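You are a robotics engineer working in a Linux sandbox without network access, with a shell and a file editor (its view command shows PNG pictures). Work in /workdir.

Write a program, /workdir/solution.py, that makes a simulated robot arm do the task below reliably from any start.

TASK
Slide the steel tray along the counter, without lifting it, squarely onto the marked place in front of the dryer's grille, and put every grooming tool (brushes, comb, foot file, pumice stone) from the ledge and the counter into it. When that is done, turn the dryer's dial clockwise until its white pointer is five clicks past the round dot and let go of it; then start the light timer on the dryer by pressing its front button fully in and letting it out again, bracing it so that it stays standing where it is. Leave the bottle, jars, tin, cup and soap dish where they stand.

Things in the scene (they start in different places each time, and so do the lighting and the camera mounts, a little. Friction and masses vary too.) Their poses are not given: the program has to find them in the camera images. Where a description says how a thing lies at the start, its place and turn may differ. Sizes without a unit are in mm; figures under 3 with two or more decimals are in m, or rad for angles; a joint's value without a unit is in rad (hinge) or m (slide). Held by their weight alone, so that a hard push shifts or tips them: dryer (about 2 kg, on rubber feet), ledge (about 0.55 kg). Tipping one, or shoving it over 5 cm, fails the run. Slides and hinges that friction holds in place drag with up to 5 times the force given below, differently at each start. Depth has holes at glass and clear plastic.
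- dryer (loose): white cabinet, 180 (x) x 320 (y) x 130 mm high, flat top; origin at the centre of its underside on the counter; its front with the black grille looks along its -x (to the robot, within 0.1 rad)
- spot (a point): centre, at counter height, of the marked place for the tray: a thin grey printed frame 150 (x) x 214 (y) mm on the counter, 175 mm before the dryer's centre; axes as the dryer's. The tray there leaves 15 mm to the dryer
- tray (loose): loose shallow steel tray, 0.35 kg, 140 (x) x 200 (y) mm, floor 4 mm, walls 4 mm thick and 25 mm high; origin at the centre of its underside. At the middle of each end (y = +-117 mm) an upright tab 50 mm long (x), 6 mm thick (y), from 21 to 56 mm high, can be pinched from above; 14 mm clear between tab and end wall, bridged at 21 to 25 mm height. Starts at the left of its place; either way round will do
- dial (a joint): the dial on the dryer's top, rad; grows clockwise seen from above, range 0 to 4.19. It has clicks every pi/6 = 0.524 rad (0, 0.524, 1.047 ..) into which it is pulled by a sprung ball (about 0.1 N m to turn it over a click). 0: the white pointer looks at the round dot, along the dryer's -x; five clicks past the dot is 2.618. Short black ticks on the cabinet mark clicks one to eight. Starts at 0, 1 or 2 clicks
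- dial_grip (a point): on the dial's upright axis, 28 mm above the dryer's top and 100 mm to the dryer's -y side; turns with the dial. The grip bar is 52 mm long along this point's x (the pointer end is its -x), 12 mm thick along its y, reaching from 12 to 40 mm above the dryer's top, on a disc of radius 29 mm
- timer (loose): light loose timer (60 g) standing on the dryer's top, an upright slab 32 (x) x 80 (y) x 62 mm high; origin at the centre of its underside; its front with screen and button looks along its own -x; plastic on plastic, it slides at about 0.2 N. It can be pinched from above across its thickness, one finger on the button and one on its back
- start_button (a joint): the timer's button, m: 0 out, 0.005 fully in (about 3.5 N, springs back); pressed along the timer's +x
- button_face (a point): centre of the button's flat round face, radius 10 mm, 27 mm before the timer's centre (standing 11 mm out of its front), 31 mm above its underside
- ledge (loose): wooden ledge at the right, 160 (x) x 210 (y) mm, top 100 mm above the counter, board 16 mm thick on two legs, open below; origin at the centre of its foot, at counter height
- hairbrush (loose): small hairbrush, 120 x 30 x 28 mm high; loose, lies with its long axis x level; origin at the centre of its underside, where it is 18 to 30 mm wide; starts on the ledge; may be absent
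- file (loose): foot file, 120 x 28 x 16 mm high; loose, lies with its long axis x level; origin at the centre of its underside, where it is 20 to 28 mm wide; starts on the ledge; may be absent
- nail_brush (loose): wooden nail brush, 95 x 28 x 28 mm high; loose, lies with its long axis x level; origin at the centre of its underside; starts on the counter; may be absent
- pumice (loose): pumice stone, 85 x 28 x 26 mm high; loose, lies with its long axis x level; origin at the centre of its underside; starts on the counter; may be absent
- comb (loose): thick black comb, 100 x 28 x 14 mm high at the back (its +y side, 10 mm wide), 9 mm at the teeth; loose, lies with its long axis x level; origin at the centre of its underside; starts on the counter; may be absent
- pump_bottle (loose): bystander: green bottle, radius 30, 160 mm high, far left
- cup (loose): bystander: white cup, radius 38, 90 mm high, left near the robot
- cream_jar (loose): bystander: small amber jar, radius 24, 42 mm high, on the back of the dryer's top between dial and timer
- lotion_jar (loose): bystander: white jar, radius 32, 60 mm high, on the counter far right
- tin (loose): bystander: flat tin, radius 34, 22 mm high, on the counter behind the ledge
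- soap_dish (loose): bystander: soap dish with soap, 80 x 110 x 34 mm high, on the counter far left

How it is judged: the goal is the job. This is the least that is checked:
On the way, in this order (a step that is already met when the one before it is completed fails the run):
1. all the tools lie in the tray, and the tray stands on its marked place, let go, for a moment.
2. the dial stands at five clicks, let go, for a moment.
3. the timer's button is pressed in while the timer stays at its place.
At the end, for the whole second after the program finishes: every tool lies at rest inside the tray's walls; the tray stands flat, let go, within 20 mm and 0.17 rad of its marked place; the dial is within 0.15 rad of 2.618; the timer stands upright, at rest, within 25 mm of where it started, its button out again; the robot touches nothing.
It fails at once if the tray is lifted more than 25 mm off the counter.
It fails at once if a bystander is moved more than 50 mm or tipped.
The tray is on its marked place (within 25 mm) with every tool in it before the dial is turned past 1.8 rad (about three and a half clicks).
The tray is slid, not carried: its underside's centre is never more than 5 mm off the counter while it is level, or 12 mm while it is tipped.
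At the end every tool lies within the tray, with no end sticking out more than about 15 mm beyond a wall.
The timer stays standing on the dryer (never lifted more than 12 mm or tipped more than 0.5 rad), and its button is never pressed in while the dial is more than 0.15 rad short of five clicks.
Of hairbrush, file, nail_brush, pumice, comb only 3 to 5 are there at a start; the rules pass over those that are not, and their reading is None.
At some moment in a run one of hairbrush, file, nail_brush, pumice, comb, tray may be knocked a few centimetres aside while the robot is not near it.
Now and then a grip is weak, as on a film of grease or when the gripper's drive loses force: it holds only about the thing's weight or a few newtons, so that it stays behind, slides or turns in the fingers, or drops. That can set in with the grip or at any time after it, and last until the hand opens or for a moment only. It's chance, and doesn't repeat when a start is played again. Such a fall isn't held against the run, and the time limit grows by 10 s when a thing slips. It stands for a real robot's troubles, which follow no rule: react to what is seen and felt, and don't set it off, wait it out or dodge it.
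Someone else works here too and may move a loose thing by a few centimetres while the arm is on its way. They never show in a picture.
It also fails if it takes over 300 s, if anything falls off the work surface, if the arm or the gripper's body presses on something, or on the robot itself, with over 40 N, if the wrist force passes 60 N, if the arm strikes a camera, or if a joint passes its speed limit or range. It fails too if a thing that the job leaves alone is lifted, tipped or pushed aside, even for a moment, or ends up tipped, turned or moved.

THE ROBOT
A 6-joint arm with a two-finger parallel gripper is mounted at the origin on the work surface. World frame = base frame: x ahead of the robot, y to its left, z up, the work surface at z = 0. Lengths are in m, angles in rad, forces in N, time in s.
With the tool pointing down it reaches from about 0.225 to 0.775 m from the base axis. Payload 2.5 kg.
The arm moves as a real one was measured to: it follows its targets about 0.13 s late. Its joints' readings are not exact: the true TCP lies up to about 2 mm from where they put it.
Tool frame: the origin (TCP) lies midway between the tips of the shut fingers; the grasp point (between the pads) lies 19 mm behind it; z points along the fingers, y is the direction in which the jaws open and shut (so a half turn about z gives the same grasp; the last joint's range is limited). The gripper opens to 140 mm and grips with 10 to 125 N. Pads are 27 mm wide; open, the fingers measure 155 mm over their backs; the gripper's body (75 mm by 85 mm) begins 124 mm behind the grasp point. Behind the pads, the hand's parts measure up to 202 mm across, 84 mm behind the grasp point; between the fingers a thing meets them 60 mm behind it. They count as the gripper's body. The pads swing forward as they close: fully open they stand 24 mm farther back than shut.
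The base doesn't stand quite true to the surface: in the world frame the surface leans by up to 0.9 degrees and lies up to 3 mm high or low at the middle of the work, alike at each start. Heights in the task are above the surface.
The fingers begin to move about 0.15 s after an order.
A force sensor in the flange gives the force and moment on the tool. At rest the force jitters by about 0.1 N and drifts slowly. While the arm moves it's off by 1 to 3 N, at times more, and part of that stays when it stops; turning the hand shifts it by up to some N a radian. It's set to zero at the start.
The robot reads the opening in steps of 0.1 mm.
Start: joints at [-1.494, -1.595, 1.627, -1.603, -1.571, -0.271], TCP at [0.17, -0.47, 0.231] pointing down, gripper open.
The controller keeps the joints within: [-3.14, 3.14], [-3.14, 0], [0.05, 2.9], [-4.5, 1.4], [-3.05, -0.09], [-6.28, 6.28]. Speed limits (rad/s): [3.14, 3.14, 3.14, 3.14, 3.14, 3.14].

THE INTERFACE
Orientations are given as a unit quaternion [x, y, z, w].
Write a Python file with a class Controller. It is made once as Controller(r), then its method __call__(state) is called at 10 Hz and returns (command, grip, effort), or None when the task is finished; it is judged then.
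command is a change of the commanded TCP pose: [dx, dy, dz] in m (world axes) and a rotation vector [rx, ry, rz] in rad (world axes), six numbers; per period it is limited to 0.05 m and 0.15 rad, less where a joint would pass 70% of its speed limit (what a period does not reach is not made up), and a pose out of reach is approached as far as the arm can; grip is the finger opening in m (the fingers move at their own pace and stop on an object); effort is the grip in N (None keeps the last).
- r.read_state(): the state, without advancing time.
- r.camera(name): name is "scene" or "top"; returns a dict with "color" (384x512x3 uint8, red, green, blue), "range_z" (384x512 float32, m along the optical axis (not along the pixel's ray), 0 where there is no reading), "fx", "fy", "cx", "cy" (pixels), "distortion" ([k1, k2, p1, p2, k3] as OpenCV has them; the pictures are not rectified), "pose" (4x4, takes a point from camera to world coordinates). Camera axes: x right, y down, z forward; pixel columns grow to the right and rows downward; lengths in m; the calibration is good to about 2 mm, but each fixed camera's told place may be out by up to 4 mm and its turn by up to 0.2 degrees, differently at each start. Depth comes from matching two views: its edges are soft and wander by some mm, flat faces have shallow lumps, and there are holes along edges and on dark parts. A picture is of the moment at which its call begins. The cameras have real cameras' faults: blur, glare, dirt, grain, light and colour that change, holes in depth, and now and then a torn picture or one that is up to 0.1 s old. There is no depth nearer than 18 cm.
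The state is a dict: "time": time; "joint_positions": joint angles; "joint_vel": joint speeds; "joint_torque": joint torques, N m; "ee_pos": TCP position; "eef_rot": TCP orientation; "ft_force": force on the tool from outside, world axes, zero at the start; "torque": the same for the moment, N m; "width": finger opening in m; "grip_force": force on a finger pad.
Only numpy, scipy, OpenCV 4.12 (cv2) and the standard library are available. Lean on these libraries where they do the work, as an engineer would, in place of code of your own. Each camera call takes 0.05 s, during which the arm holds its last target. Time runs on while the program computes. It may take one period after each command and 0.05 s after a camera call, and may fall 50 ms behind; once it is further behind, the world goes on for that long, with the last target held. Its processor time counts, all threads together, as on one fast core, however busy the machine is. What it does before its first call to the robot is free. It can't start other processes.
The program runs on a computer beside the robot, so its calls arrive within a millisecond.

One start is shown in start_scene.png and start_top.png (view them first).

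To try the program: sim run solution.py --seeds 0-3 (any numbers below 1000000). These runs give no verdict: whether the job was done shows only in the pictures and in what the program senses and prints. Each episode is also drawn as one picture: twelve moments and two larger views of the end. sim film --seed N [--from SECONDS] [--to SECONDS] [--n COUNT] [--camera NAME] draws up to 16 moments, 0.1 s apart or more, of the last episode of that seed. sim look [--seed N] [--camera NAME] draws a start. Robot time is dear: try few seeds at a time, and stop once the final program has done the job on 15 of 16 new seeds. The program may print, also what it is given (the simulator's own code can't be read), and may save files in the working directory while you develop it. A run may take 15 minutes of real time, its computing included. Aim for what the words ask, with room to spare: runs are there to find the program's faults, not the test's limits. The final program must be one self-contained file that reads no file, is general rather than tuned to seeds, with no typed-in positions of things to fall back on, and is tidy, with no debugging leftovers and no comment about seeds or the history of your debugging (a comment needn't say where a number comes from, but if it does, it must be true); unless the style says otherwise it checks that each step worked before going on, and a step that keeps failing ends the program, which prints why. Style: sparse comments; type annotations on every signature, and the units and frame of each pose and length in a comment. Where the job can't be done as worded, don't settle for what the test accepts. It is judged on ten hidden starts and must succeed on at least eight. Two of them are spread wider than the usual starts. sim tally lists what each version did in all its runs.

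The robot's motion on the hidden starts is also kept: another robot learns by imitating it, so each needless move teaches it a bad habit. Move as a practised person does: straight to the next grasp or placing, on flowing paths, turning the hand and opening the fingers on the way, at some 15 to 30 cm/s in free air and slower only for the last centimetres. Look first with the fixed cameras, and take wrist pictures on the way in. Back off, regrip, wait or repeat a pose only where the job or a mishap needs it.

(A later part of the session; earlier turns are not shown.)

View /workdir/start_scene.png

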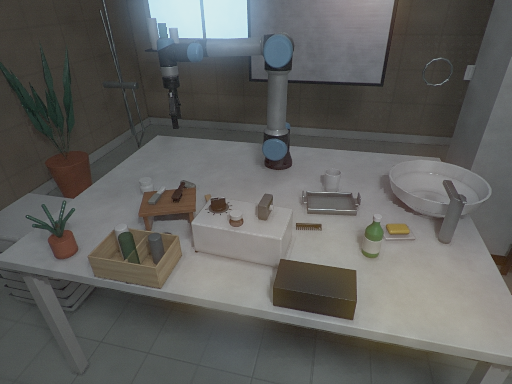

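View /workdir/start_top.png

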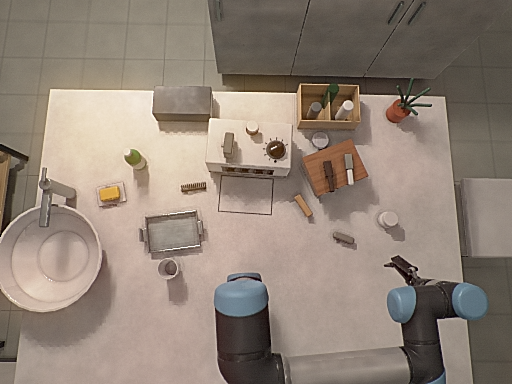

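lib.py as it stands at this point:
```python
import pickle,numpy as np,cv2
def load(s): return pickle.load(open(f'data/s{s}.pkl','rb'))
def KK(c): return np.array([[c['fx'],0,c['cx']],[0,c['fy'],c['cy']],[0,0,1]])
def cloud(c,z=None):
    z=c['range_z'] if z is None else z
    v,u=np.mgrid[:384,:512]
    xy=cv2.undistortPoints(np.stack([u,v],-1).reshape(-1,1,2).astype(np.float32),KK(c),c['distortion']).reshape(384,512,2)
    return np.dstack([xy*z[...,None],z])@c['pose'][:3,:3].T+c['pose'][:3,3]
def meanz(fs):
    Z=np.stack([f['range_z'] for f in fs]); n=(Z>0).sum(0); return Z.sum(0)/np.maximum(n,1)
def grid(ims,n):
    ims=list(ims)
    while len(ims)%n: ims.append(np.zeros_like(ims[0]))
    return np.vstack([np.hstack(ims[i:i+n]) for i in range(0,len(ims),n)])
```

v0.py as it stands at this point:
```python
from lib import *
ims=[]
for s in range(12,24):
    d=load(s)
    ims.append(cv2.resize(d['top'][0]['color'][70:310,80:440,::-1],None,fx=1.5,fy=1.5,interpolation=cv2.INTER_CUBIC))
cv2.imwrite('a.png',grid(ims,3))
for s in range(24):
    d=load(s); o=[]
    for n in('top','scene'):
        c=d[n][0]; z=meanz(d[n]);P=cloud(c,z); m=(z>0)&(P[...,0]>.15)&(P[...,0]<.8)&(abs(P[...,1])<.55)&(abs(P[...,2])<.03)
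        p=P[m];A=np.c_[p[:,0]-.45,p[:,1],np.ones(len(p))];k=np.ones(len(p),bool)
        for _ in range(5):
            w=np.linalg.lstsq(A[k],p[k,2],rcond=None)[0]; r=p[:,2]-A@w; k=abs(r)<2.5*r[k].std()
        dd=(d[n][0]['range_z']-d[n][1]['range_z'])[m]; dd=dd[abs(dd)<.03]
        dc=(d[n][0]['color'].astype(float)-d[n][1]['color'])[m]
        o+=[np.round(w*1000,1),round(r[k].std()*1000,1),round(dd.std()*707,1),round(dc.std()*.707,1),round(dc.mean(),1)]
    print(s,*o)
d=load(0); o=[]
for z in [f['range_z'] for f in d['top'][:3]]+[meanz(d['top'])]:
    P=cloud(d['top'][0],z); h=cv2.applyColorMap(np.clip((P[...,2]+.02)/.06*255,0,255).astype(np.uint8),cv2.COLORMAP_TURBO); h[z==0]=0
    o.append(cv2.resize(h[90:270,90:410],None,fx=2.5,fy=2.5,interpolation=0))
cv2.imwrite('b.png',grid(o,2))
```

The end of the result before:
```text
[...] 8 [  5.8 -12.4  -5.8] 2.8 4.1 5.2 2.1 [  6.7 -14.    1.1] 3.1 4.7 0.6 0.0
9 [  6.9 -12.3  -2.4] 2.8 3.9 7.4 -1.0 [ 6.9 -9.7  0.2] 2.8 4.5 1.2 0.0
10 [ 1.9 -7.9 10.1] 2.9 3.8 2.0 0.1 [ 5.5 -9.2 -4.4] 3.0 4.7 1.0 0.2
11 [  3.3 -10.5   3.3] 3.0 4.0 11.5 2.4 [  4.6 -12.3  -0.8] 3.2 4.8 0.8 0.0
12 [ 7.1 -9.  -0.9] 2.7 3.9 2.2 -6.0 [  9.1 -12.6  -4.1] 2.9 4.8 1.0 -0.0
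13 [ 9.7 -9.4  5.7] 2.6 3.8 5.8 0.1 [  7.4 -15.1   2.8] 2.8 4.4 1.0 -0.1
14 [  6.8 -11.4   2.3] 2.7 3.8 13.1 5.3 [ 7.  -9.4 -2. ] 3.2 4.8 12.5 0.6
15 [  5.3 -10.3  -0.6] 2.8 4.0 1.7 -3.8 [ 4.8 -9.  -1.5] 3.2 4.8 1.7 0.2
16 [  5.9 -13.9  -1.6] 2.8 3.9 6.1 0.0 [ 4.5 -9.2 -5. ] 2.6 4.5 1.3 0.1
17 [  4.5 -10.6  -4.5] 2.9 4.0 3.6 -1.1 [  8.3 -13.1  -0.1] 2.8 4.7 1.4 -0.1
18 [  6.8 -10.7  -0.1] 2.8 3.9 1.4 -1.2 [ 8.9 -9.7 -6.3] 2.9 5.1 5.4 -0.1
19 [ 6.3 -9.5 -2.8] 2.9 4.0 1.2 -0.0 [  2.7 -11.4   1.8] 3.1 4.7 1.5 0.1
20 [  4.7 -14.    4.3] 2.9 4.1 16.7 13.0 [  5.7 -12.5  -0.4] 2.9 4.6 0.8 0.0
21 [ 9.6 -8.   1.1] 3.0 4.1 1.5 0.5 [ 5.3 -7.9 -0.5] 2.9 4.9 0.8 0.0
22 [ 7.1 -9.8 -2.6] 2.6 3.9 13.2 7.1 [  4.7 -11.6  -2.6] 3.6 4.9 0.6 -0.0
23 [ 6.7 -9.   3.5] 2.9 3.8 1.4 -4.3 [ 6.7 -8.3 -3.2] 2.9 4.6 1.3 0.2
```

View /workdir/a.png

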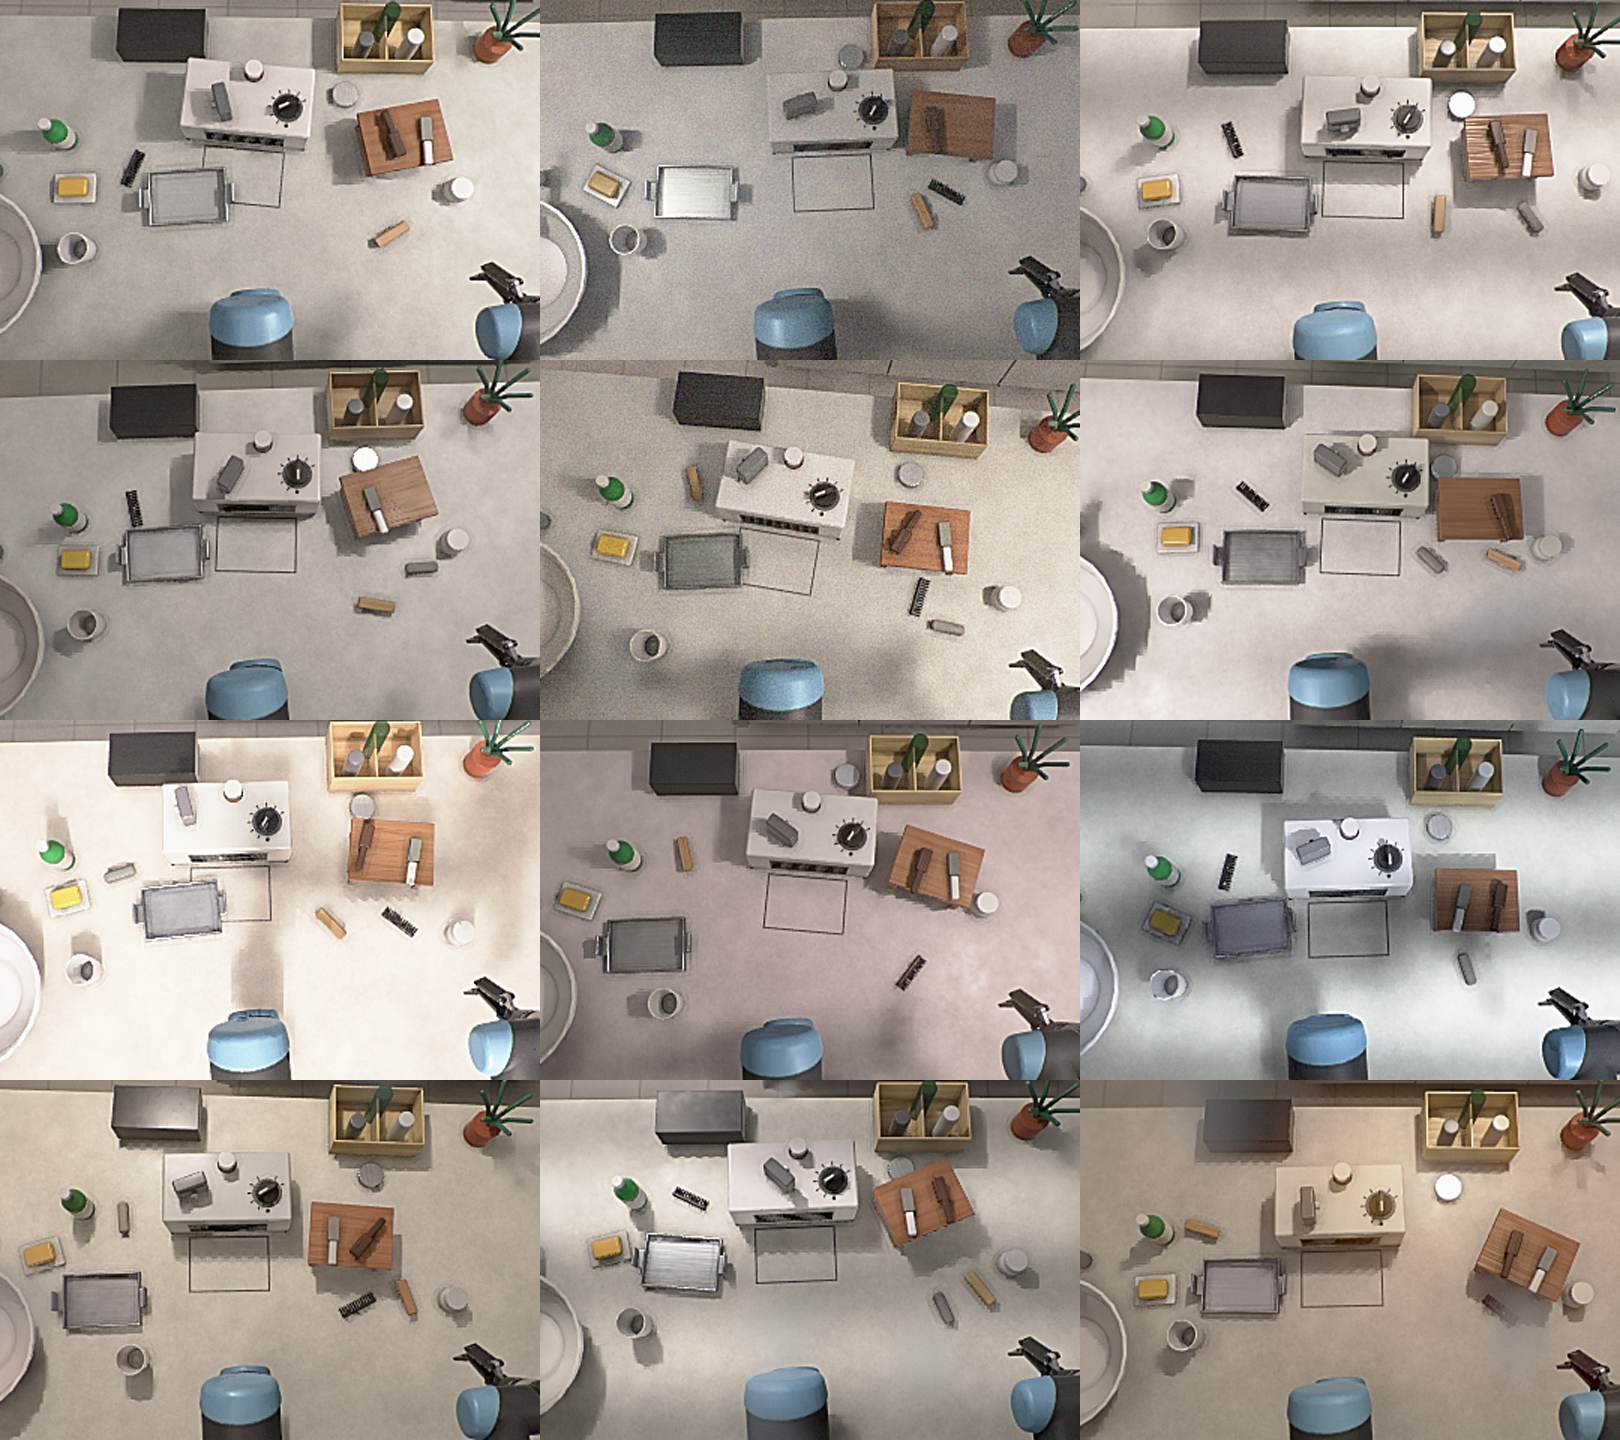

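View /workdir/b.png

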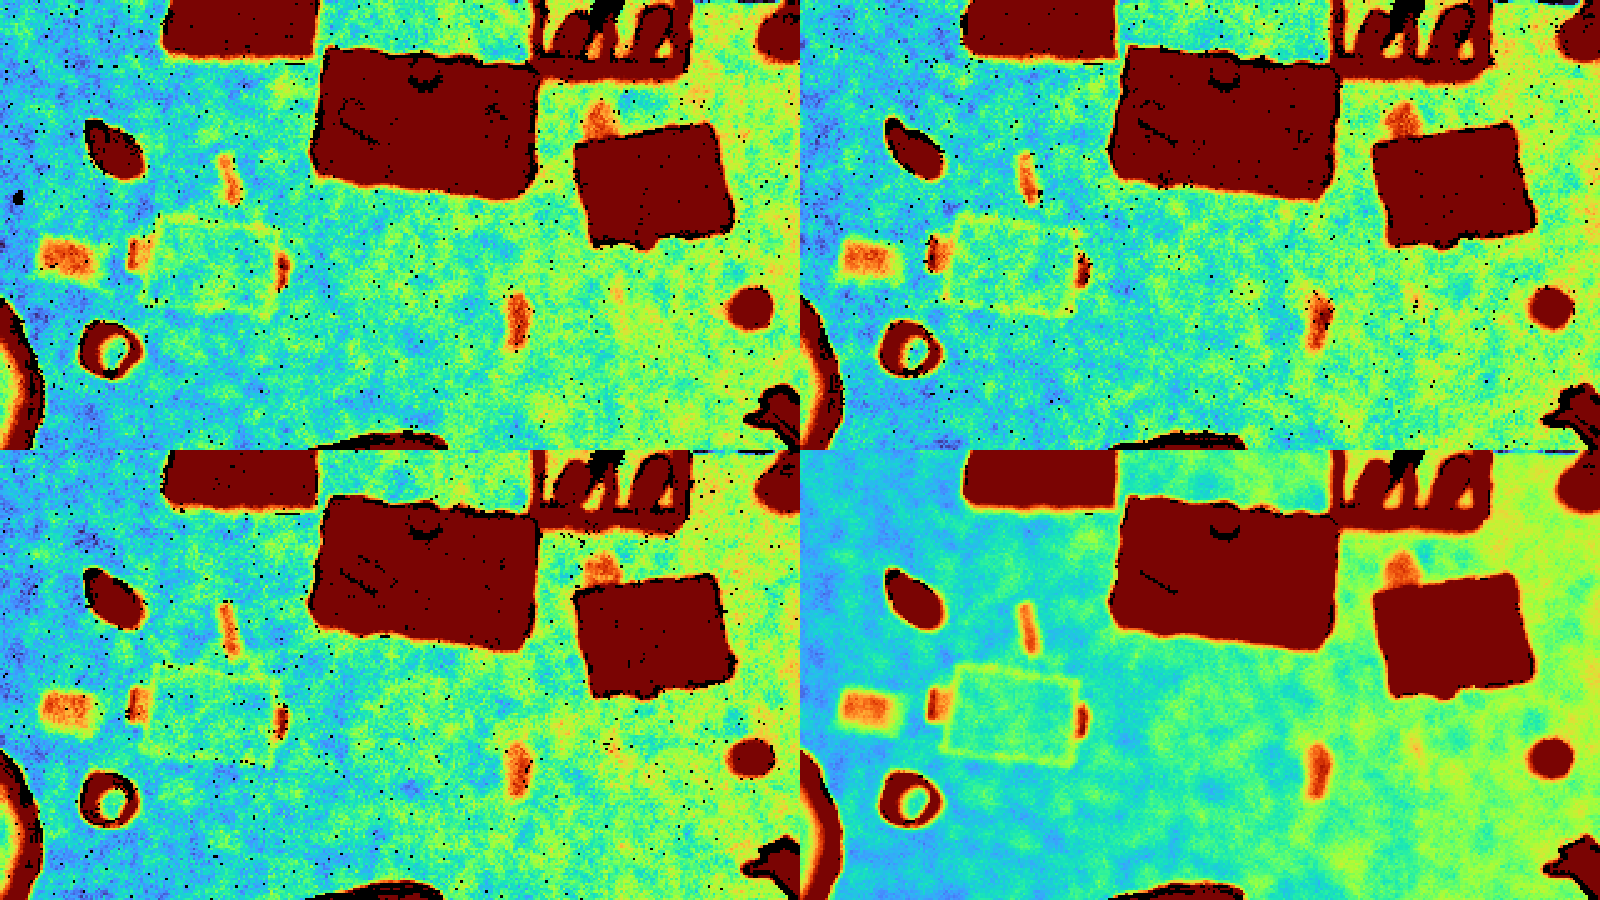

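```bash
cd /workdir; sim look --seed 9 --camera top; sim look --seed 9 --camera wrist;sim look --seed 9; ls pics; cat >> lib.py <<'E'
def proj(c,P):
    T=c['pose'];q=(P-T[:3,3])@T[:3,:3]; x=q[...,0]/q[...,2];y=q[...,1]/q[...,2];k1,k2,p1,p2,k3=c['distortion'];r=x*x+y*y;g=1+r*(k1+r*(k2+r*k3))
    return np.stack([c['fx']*(x*g+2*p1*x*y+p2*(r+2*x*x))+c['cx'],c['fy']*(y*g+p1*(r+2*y*y)+2*p2*x*y)+c['cy']],-1)
def ortho(c,img,z,x0,x1,y0,y1,res):
    X,Y=np.meshgrid(np.arange(x1,x0,-res),np.arange(y1,y0,-res),indexing='ij')
    uv=proj(c,np.dstack([X,Y,z+.0063*(X-.45)-.0105*Y])).astype(np.float32)
    return cv2.remap(img,uv[...,0],uv[...,1],cv2.INTER_CUBIC)
E
cat > v0.py <<'E'
from lib import *
o=[]
for s in (0,9,7,2):
    d=load(s); c=d['top'][0]; im=np.mean([f['color'] for f in d['top']],0).astype(np.uint8)[...,::-1]
    o.append(ortho(c,im,.11,.25,.75,-.55,.25,.001))
cv2.imwrite('a.png',grid(o,2))
E
python3 v0.py
```

View /workdir/a.png

```text
picture: /workdir/pics/look_1.png
picture: /workdir/pics/look_3.png
look_1.png
look_3.png
refused: cameras: scene, top
```

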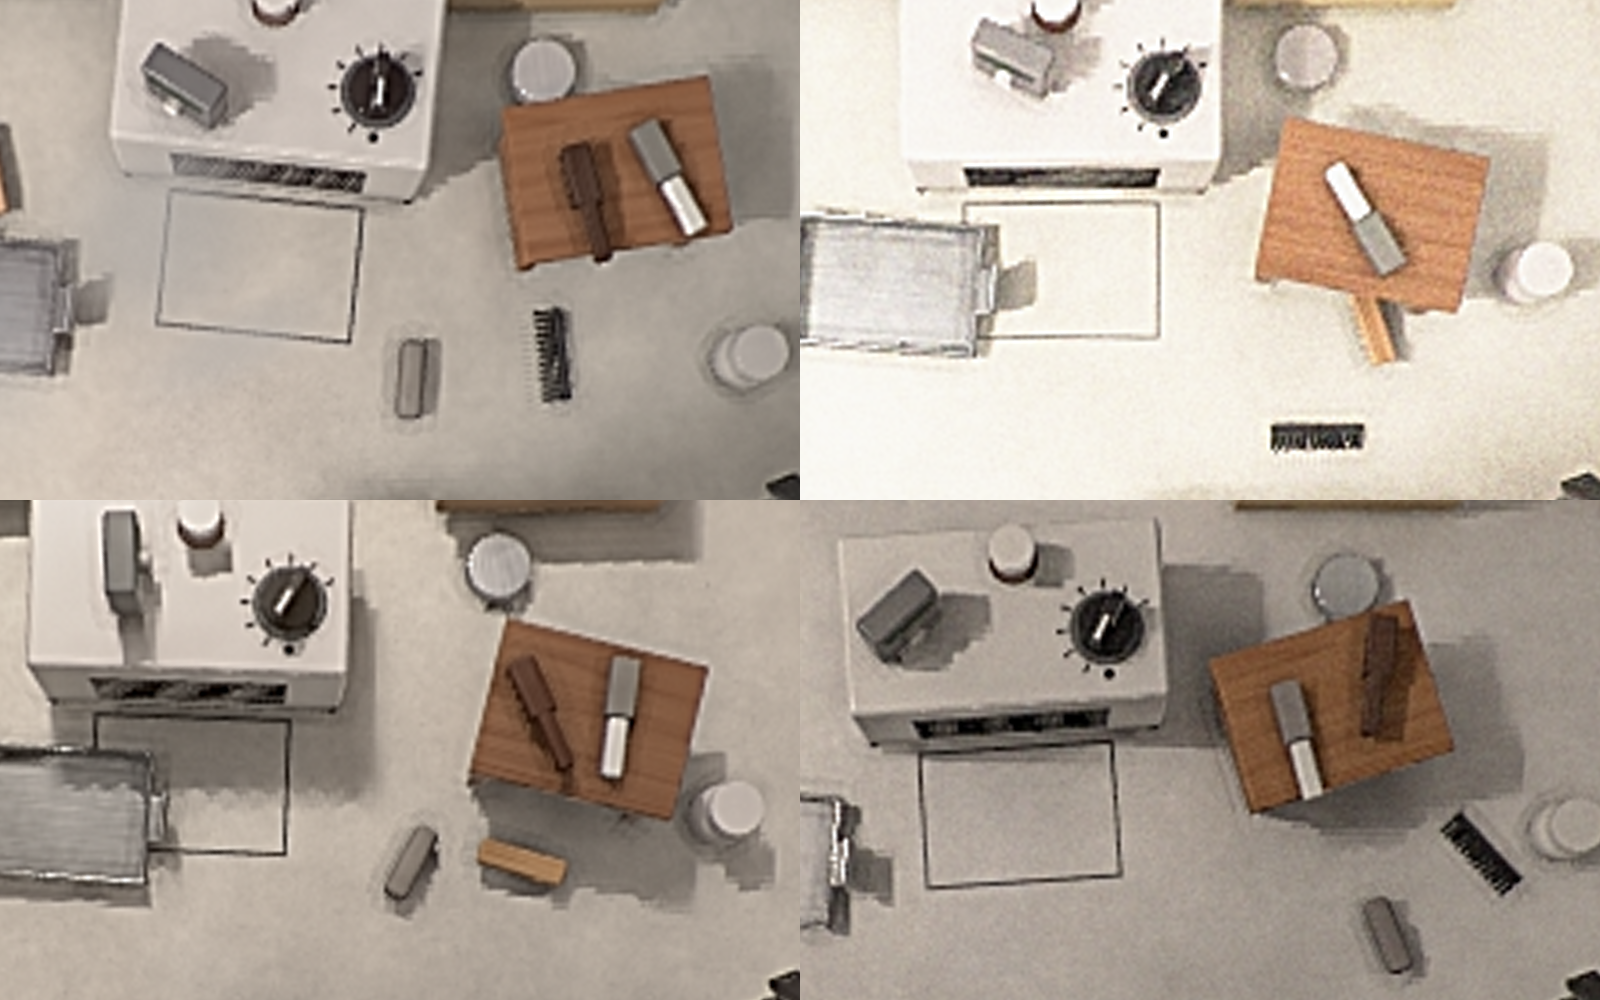

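```bash
cd /workdir; cat > exp1.py <<'E'
import numpy as np, pickle
from scipy.spatial.transform import Rotation as R
def down(y): return R.from_euler('z',y)*R.from_euler('x',np.pi)
class Controller:
    def __init__(s, r): s.r=r; s.g=None; s.log=[]; s.fr=[]; s.w=.14
    def mv(s,p,yaw,T):
        p0,r0=s.p.copy(),s.R; dv=(down(yaw)*r0.inv()).as_rotvec(); n=int(T*10)
        for i in range(1,n+1):
            u=i/n;u=u*u*(3-2*u)
            yield from s.step(p0+(np.array(p)-p0)*u,R.from_rotvec(dv*u)*r0)
    def step(s,p,r):
        c=np.r_[p-s.p,(r*s.R.inv()).as_rotvec()]; s.p=p;s.R=r
        yield c,s.w,20
    def wait(s,n):
        for _ in range(n): yield from s.step(s.p,s.R)
    def snap(s): s.fr.append((s.st,s.r.camera('top'),s.r.camera('scene')))
    def touch(s,lim,v=.0005):
        yield from s.wait(3); f0=s.st['ft_force'].copy()
        for i in range(60):
            f=s.st['ft_force']-f0
            if f[2]>1: print('  ',np.round(s.p*1000,1),np.round(s.st['ee_pos']*1000,2),np.round(f,1),s.st['width'])
            if f[2]>lim: break
            yield from s.step(s.p-[0,0,v],s.R)
        for i in range(3):
            yield from s.wait(1);print('  w',np.round(s.p*1000,1),np.round(s.st['ee_pos']*1000,2),np.round(s.st['ft_force']-f0,1),s.st['width'])
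    def run(s):
        yield from s.mv([.3,-.15,.15],0,2.2); yield from s.wait(3); s.snap()
        s.w=.06; yield from s.wait(10); s.snap()
        s.w=.0; yield from s.mv([.3,-.15,.012],0,1.2); s.snap()
        yield from s.touch(15)
        yield from s.mv([.3,-.15,.05],0,.5)
        s.w=.06
        yield from s.mv([.45,0.0,.05],0,1.)
        yield from s.mv([.45,0.0,.006],0,.6); s.snap()
        yield from s.touch(15)
        s.w=0
        yield from s.mv([.45,0.0,.03],0,.3);yield from s.wait(6)
        yield from s.mv([.45,0.0,.008],0,.4)
        yield from s.touch(5)
        yield from s.mv([.45,0.0,.05],0,.5)
        yield from s.mv([.25,0.25,.05],0,1.6)
        yield from s.mv([.25,0.25,.004],0,.6); s.snap()
        yield from s.touch(5)
        yield from s.mv([.25,0.25,.2],.3,1.2); s.w=.028;yield from s.wait(6); s.snap()
    def __call__(s, st):
        s.st=st
        if s.g is None: s.p=st['ee_pos'].copy(); s.R=R.from_quat(st['eef_rot']); s.g=s.run()
        s.log.append((st,s.p.copy(),s.w))
        o=next(s.g,None)
        if o is None: pickle.dump((s.log,s.fr),open('data/e1.pkl','wb'))
        return o
E
sim run exp1.py --seeds 0; cat > v0.py <<'E'
from lib import *
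log,fr=pickle.load(open('data/e1.pkl','rb'))
for st,p,w in log[:62]: print(round(st['time'],2),np.round(p*1000,1),np.round((st['ee_pos']-p)*1000,1),w,round(st['width'],4),np.round(st['ft_force'],1),np.round(st['torque'],3),round(st['grip_force'],1))
o=[]
for st,a,b in fr:
    u,v=proj(b,st['ee_pos']+[0,0,.1]).astype(int)
    o.append(cv2.resize(b['color'][v-50:v+50,u-50:u+50,::-1],None,fx=5,fy=5,interpolation=cv2.INTER_CUBIC))
cv2.imwrite('a.png',grid(o,3))
cv2.imwrite('b.png',grid([a['color'][...,::-1] for _,a,_ in fr],3))
E
python3 v0.py
```

View /workdir/a.png

View /workdir/b.png

```text
seed 0: ran (25.0 s)
  peaks (forces smoothed over 0.04 s; joint_speed as a share of its limit): {'wrist_N': 49.25, 'joint_speed': 0.27}
  printed:
       [ 300. -150.    0.] [ 300.02 -150.04    0.61] [-1.   1.1  5.3] -0.0
       [ 300.  -150.    -0.5] [ 300.07 -150.2     0.46] [-8.1  8.7 27.8] -0.0
      w [ 300.  -150.    -0.5] [ 300.1  -150.27    0.38] [-13.4  13.4  42.3] 0.0
      w [ 300.  -150.    -0.5] [ 300.12 -150.28    0.37] [-14.1  14.3  44.6] 0.0
      w [ 300.  -150.    -0.5] [ 300.12 -150.28    0.37] [-14.   14.6  45.1] 0.0
       [450.    0.   -3.5] [ 4.5009e+02 -1.0000e-01 -2.6800e+00] [-5.7  1.7 12.8] 0.060046999999999996
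       [450.   0.  -4.] [ 4.5014e+02 -1.9000e-01 -2.8300e+00] [-10.9   3.4  24.6] 0.060046999999999996
      w [450.   0.  -4.] [ 4.502e+02 -2.600e-01 -2.910e+00] [-15.1   4.8  32.4] 0.060046999999999996
      w [450.   0.  -4.] [ 4.5022e+02 -2.7000e-01 -2.9200e+00] [-15.8   5.   33.6] 0.060046999999999996
      w [450.   0.  -4.] [ 4.5022e+02 -2.8000e-01 -2.9300e+00] [-15.8   5.1  33.8] 0.060046999999999996
       [450.   0.  -1.] [ 4.5007e+02 -7.0000e-02 -1.1000e-01] [-7.5  1.5 16.9] 0.0
      w [450.   0.  -1.] [ 4.501e+02 -9.000e-02 -1.800e-01] [-12.4   2.4  26. ] 0.0
      w [450.   0.  -1.] [ 4.5012e+02 -1.0000e-01 -1.8000e-01] [-12.8   2.8  26.8] 0.0
      w [450.   0.  -1.] [ 4.5012e+02 -9.0000e-02 -1.9000e-01] [-12.9   2.6  27.4] 0.0
       [250. 250.  -5.] [250.07 250.03  -4.24] [-8.  -2.9 18.9] 0.0
      w [250. 250.  -5.] [250.13 250.06  -4.31] [-13.6  -5.9  33.1] 0.0
      w [250. 250.  -5.] [250.14 250.08  -4.32] [-15.   -6.4  34.6] 0.0
      w [250. 250.  -5.] [250.14 250.08  -4.32] [-14.9  -6.4  35. ] 0.0
seed 0 drawn, picture: /workdir/pics/film_25_0.png
1 run
0.0 [ 170.4 -470.1  231.2] [0. 0. 0.] 0.14 0.1401 [0. 0. 0.] [-0.    -0.001  0.   ] 0.0
0.1 [ 171.2 -468.1  230.7] [-0.6 -1.6  0.4] 0.14 0.1401 [-0.2 -0.4  0.2] [-0.03   0.013 -0.004] 0.0
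0.2 [ 173.4 -462.6  229.3] [-2.1 -5.1  1.2] 0.14 0.1401 [-1.4  0.1 -0.3] [-0.051  0.05   0.006] 0.0
0.3 [ 177.  -453.8  227.1] [-3.6 -8.9  2.2] 0.14 0.1401 [-1.2 -0.8  0.5] [-0.085  0.051  0.001] 0.0
0.4 [ 181.7 -442.2  224.1] [ -5.  -12.4   3.1] 0.14 0.1401 [-1.4 -0.5  0.8] [-0.073  0.031 -0.014] 0.0
0.5 [ 187.5 -428.   220.5] [ -6.2 -15.4   3.9] 0.14 0.1401 [-0.9 -0.5  0.4] [-0.062  0.042 -0.003] 0.0
0.6 [ 194.1 -411.6  216.4] [ -7.2 -18.1   4.6] 0.14 0.1401 [-1.9 -0.7  0. ] [-0.047  0.047 -0.001] 0.0
0.7 [ 201.4 -393.5  211.8] [ -8.  -20.3   5.2] 0.14 0.1401 [-2.6 -0.4 -0. ] [-0.037  0.06   0.008] 0.0
0.8 [ 209.4 -373.9  206.8] [ -8.7 -22.1   5.7] 0.14 0.1401 [-2.5  0.1 -0.6] [-0.029  0.06   0.005] 0.0
0.9 [ 217.7 -353.2  201.5] [ -9.2 -23.6   6.1] 0.14 0.1401 [-2.8 -0.9 -0.4] [-0.017  0.074  0.009] 0.0
1.0 [ 226.4 -331.8  196.1] [ -9.6 -24.5   6.4] 0.14 0.1401 [-2.4 -0.  -1. ] [-0.023  0.093  0.015] 0.0
1.1 [ 235.2 -310.   190.6] [ -9.8 -25.1   6.5] 0.14 0.1401 [-2.8 -0.4 -0.5] [-0.019  0.102  0.011] 0.0
1.2 [ 244.  -288.3  185.1] [ -9.8 -25.2   6.5] 0.14 0.1401 [-2.   0.8 -0.7] [-0.015  0.107  0.025] 0.0
1.3 [ 252.7 -266.9  179.6] [ -9.7 -25.    6.5] 0.14 0.1401 [-5.2 -0.9 -0.4] [-0.008  0.133  0.02 ] 0.0
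1.4 [ 261.1 -246.2  174.4] [ -9.4 -24.3   6.3] 0.14 0.1401 [-4.   1.2 -0.8] [-0.007  0.126  0.028] 0.0
1.5 [ 269.  -226.6  169.4] [ -8.9 -23.2   6. ] 0.14 0.1401 [-4.   0.4 -0.3] [0.001 0.135 0.03 ] 0.0
1.6 [ 276.3 -208.4  164.8] [ -8.3 -21.7   5.6] 0.14 0.1401 [-4.5  0.2 -0.1] [-0.026  0.143  0.037] 0.0
1.7 [ 283.  -192.1  160.7] [ -7.6 -19.7   5.1] 0.14 0.1401 [-5.  -1.5 -0.3] [-0.037  0.164  0.042] 0.0
1.8 [ 288.7 -177.9  157.1] [ -6.7 -17.4   4.4] 0.14 0.1401 [-5.7 -1.3 -0.5] [-0.034  0.163  0.039] 0.0
1.9 [ 293.4 -166.2  154.1] [ -5.7 -14.6   3.7] 0.14 0.1401 [-4.6 -2.  -0.2] [-0.036  0.163  0.044] 0.0
2.0 [ 297.  -157.5  151.9] [ -4.4 -11.3   2.9] 0.14 0.1401 [-5.5 -2.1 -0.1] [-0.027  0.175  0.054] 0.0
2.1 [ 299.2 -151.9  150.5] [-3.  -7.8  2. ] 0.14 0.1401 [-5.8 -2.1  0.2] [-0.037  0.167  0.054] 0.0
2.2 [ 300. -150.  150.] [-1.5 -3.7  1. ] 0.14 0.1401 [-6.4 -2.1 -0.1] [-0.     0.175  0.048] 0.0
2.3 [ 300. -150.  150.] [-0.4 -0.9  0.2] 0.14 0.1401 [-6.2 -1.6 -0. ] [-0.031  0.189  0.048] 0.0
2.4 [ 300. -150.  150.] [-0.1 -0.2  0.1] 0.14 0.1401 [-5.9 -2.2 -0.5] [-0.077  0.206  0.051] 0.0
2.5 [ 300. -150.  150.] [-0. -0.  0.] 0.14 0.1401 [-6.1 -2.6 -0.1] [-0.088  0.201  0.053] 0.0
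2.7 [ 300. -150.  150.] [ 0. -0.  0.] 0.06 0.1401 [-5.8 -2.4 -0.5] [-0.087  0.204  0.051] 0.0
2.8 [ 300. -150.  150.] [ 0. -0.  0.] 0.06 0.1301 [-5.5 -2.7 -0.8] [-0.097  0.183  0.051] 0.0
2.9 [ 300. -150.  150.] [-0. -0. -0.] 0.06 0.1052 [-5.5 -2.8 -0.7] [-0.089  0.19   0.046] 0.0
3.0 [ 300. -150.  150.] [ 0. -0.  0.] 0.06 0.0802 [-5.7 -3.1 -0.7] [-0.096  0.193  0.047] 0.0
3.1 [ 300. -150.  150.] [0. 0. 0.] 0.06 0.0603 [-5.8 -2.4 -0.4] [-0.089  0.198  0.053] 0.0
3.2 [ 300. -150.  150.] [ 0. -0.  0.] 0.06 0.06 [-5.9 -2.7 -0.3] [-0.095  0.198  0.046] 0.0
3.3 [ 300. -150.  150.] [ 0. -0.  0.] 0.06 0.06 [-5.8 -2.6 -0.5] [-0.086  0.199  0.051] 0.0
3.4 [ 300. -150.  150.] [ 0. -0.  0.] 0.06 0.06 [-5.7 -2.6 -0.5] [-0.088  0.195  0.049] 0.0
3.5 [ 300. -150.  150.] [ 0. -0.  0.] 0.06 0.06 [-5.7 -2.5 -0.4] [-0.082  0.191  0.046] 0.0
3.6 [ 300. -150.  150.] [ 0. -0.  0.] 0.06 0.06 [-6.  -2.6 -0.5] [-0.093  0.191  0.051] 0.0
3.8 [ 300.  -150.   147.3] [ 0.  -0.   2.3] 0.0 0.06 [-5.7 -2.8  0. ] [-0.088  0.196  0.06 ] 0.0
3.9 [ 300.  -150.   139.8] [ 0.1 -0.1  7. ] 0.0 0.0501 [-5.5 -3.1 -0.2] [-0.094  0.185  0.044] 0.0
4.0 [ 300.  -150.   128.4] [ 0.1 -0.2 11.6] 0.0 0.0252 [-6.6 -1.6  0.4] [-0.062  0.19   0.049] 0.0
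4.1 [ 300.  -150.   114.2] [ 0.2 -0.2 15.3] 0.0 0.0013 [-5.4 -3.1  0.5] [-0.079  0.187  0.045] 0.0
4.2 [ 300.  -150.    98.1] [ 0.2 -0.2 17.9] 0.0 0.0 [-5.  -3.   1.2] [-0.069  0.193  0.05 ] 0.0
4.3 [ 300. -150.   81.] [ 0.2 -0.3 19.3] 0.0 0.0 [-5.2 -2.7  0.4] [-0.092  0.18   0.045] 0.0
4.4 [ 300.  -150.    63.9] [ 0.2 -0.3 19.7] 0.0 0.0 [-6.7 -2.   0.2] [-0.085  0.19   0.045] 0.0
4.5 [ 300.  -150.    47.8] [ 0.2 -0.3 18.9] 0.0 0.0 [-5.5 -2.5 -0.5] [-0.09   0.185  0.05 ] 0.0
4.6 [ 300.  -150.    33.6] [ 0.2 -0.2 17.1] 0.0 0.0 [-5.1 -1.9 -0.1] [-0.082  0.187  0.051] 0.0
4.7 [ 300.  -150.    22.2] [ 0.1 -0.1 14.1] 0.0 0.0 [-6.  -3.   0.3] [-0.066  0.182  0.05 ] 0.0
4.8 [ 300.  -150.    14.7] [ 0.  -0.  10.1] 0.0 0.0 [-6.  -2.5 -1. ] [-0.063  0.2    0.052] 0.0
4.9 [ 300. -150.   12.] [-0.1  0.1  4.9] 0.0 0.0 [-5.4 -2.5 -0.5] [-0.079  0.195  0.054] 0.0
5.1 [ 300. -150.   12.] [-0.   0.   0.3] 0.0 0.0 [-5.9 -2.5 -0.3] [-0.083  0.189  0.047] 0.0
5.2 [ 300. -150.   12.] [-0.  0.  0.] 0.0 0.0 [-6.1 -2.6 -0.2] [-0.082  0.2    0.05 ] 0.0
5.3 [ 300. -150.   12.] [-0.  0.  0.] 0.0 0.0 [-5.7 -2.4 -0.1] [-0.079  0.197  0.056] 0.0
5.4 [ 300.  -150.    11.5] [ 0.  -0.   0.4] 0.0 0.0 [-6.1 -2.3 -0.1] [-0.081  0.199  0.051] 0.0
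5.5 [ 300. -150.   11.] [ 0.  -0.   0.6] 0.0 0.0 [-6.1 -2.8 -0.2] [-0.083  0.194  0.05 ] 0.0
5.6 [ 300.  -150.    10.5] [ 0.  -0.   0.6] 0.0 0.0 [-6.1 -2.9 -0. ] [-0.081  0.197  0.045] 0.0
5.7 [ 300. -150.   10.] [ 0.  -0.   0.6] 0.0 0.0 [-6.  -2.5  0. ] [-0.086  0.194  0.051] 0.0
5.8 [ 300.  -150.     9.5] [0.  0.  0.6] 0.0 0.0 [-5.7 -2.4 -0.1] [-0.082  0.194  0.052] 0.0
5.9 [ 300. -150.    9.] [ 0.  -0.   0.6] 0.0 0.0 [-5.6 -2.7  0.2] [-0.082  0.183  0.046] 0.0
6.0 [ 300.  -150.     8.5] [ 0.  -0.   0.6] 0.0 0.0 [-5.1 -2.3  0.3] [-0.079  0.188  0.043] 0.0
6.1 [ 300. -150.    8.] [ 0.  -0.   0.6] 0.0 0.0 [-5.6 -1.8  0.1] [-0.074  0.192  0.046] 0.0
6.2 [ 300.  -150.     7.5] [ 0.  -0.   0.6] 0.0 0.0 [-5.5 -2.2  0. ] [-0.078  0.177  0.043] 0.0
6.3 [ 300. -150.    7.] [ 0.  -0.   0.6] 0.0 0.0 [-5.8 -2.4 -0.2] [-0.08   0.186  0.04 ] 0.0
6.4 [ 300.  -150.     6.5] [ 0.  -0.   0.6] 0.0 0.0 [-5.5 -2.4 -0.2] [-0.075  0.178  0.051] 0.0
```

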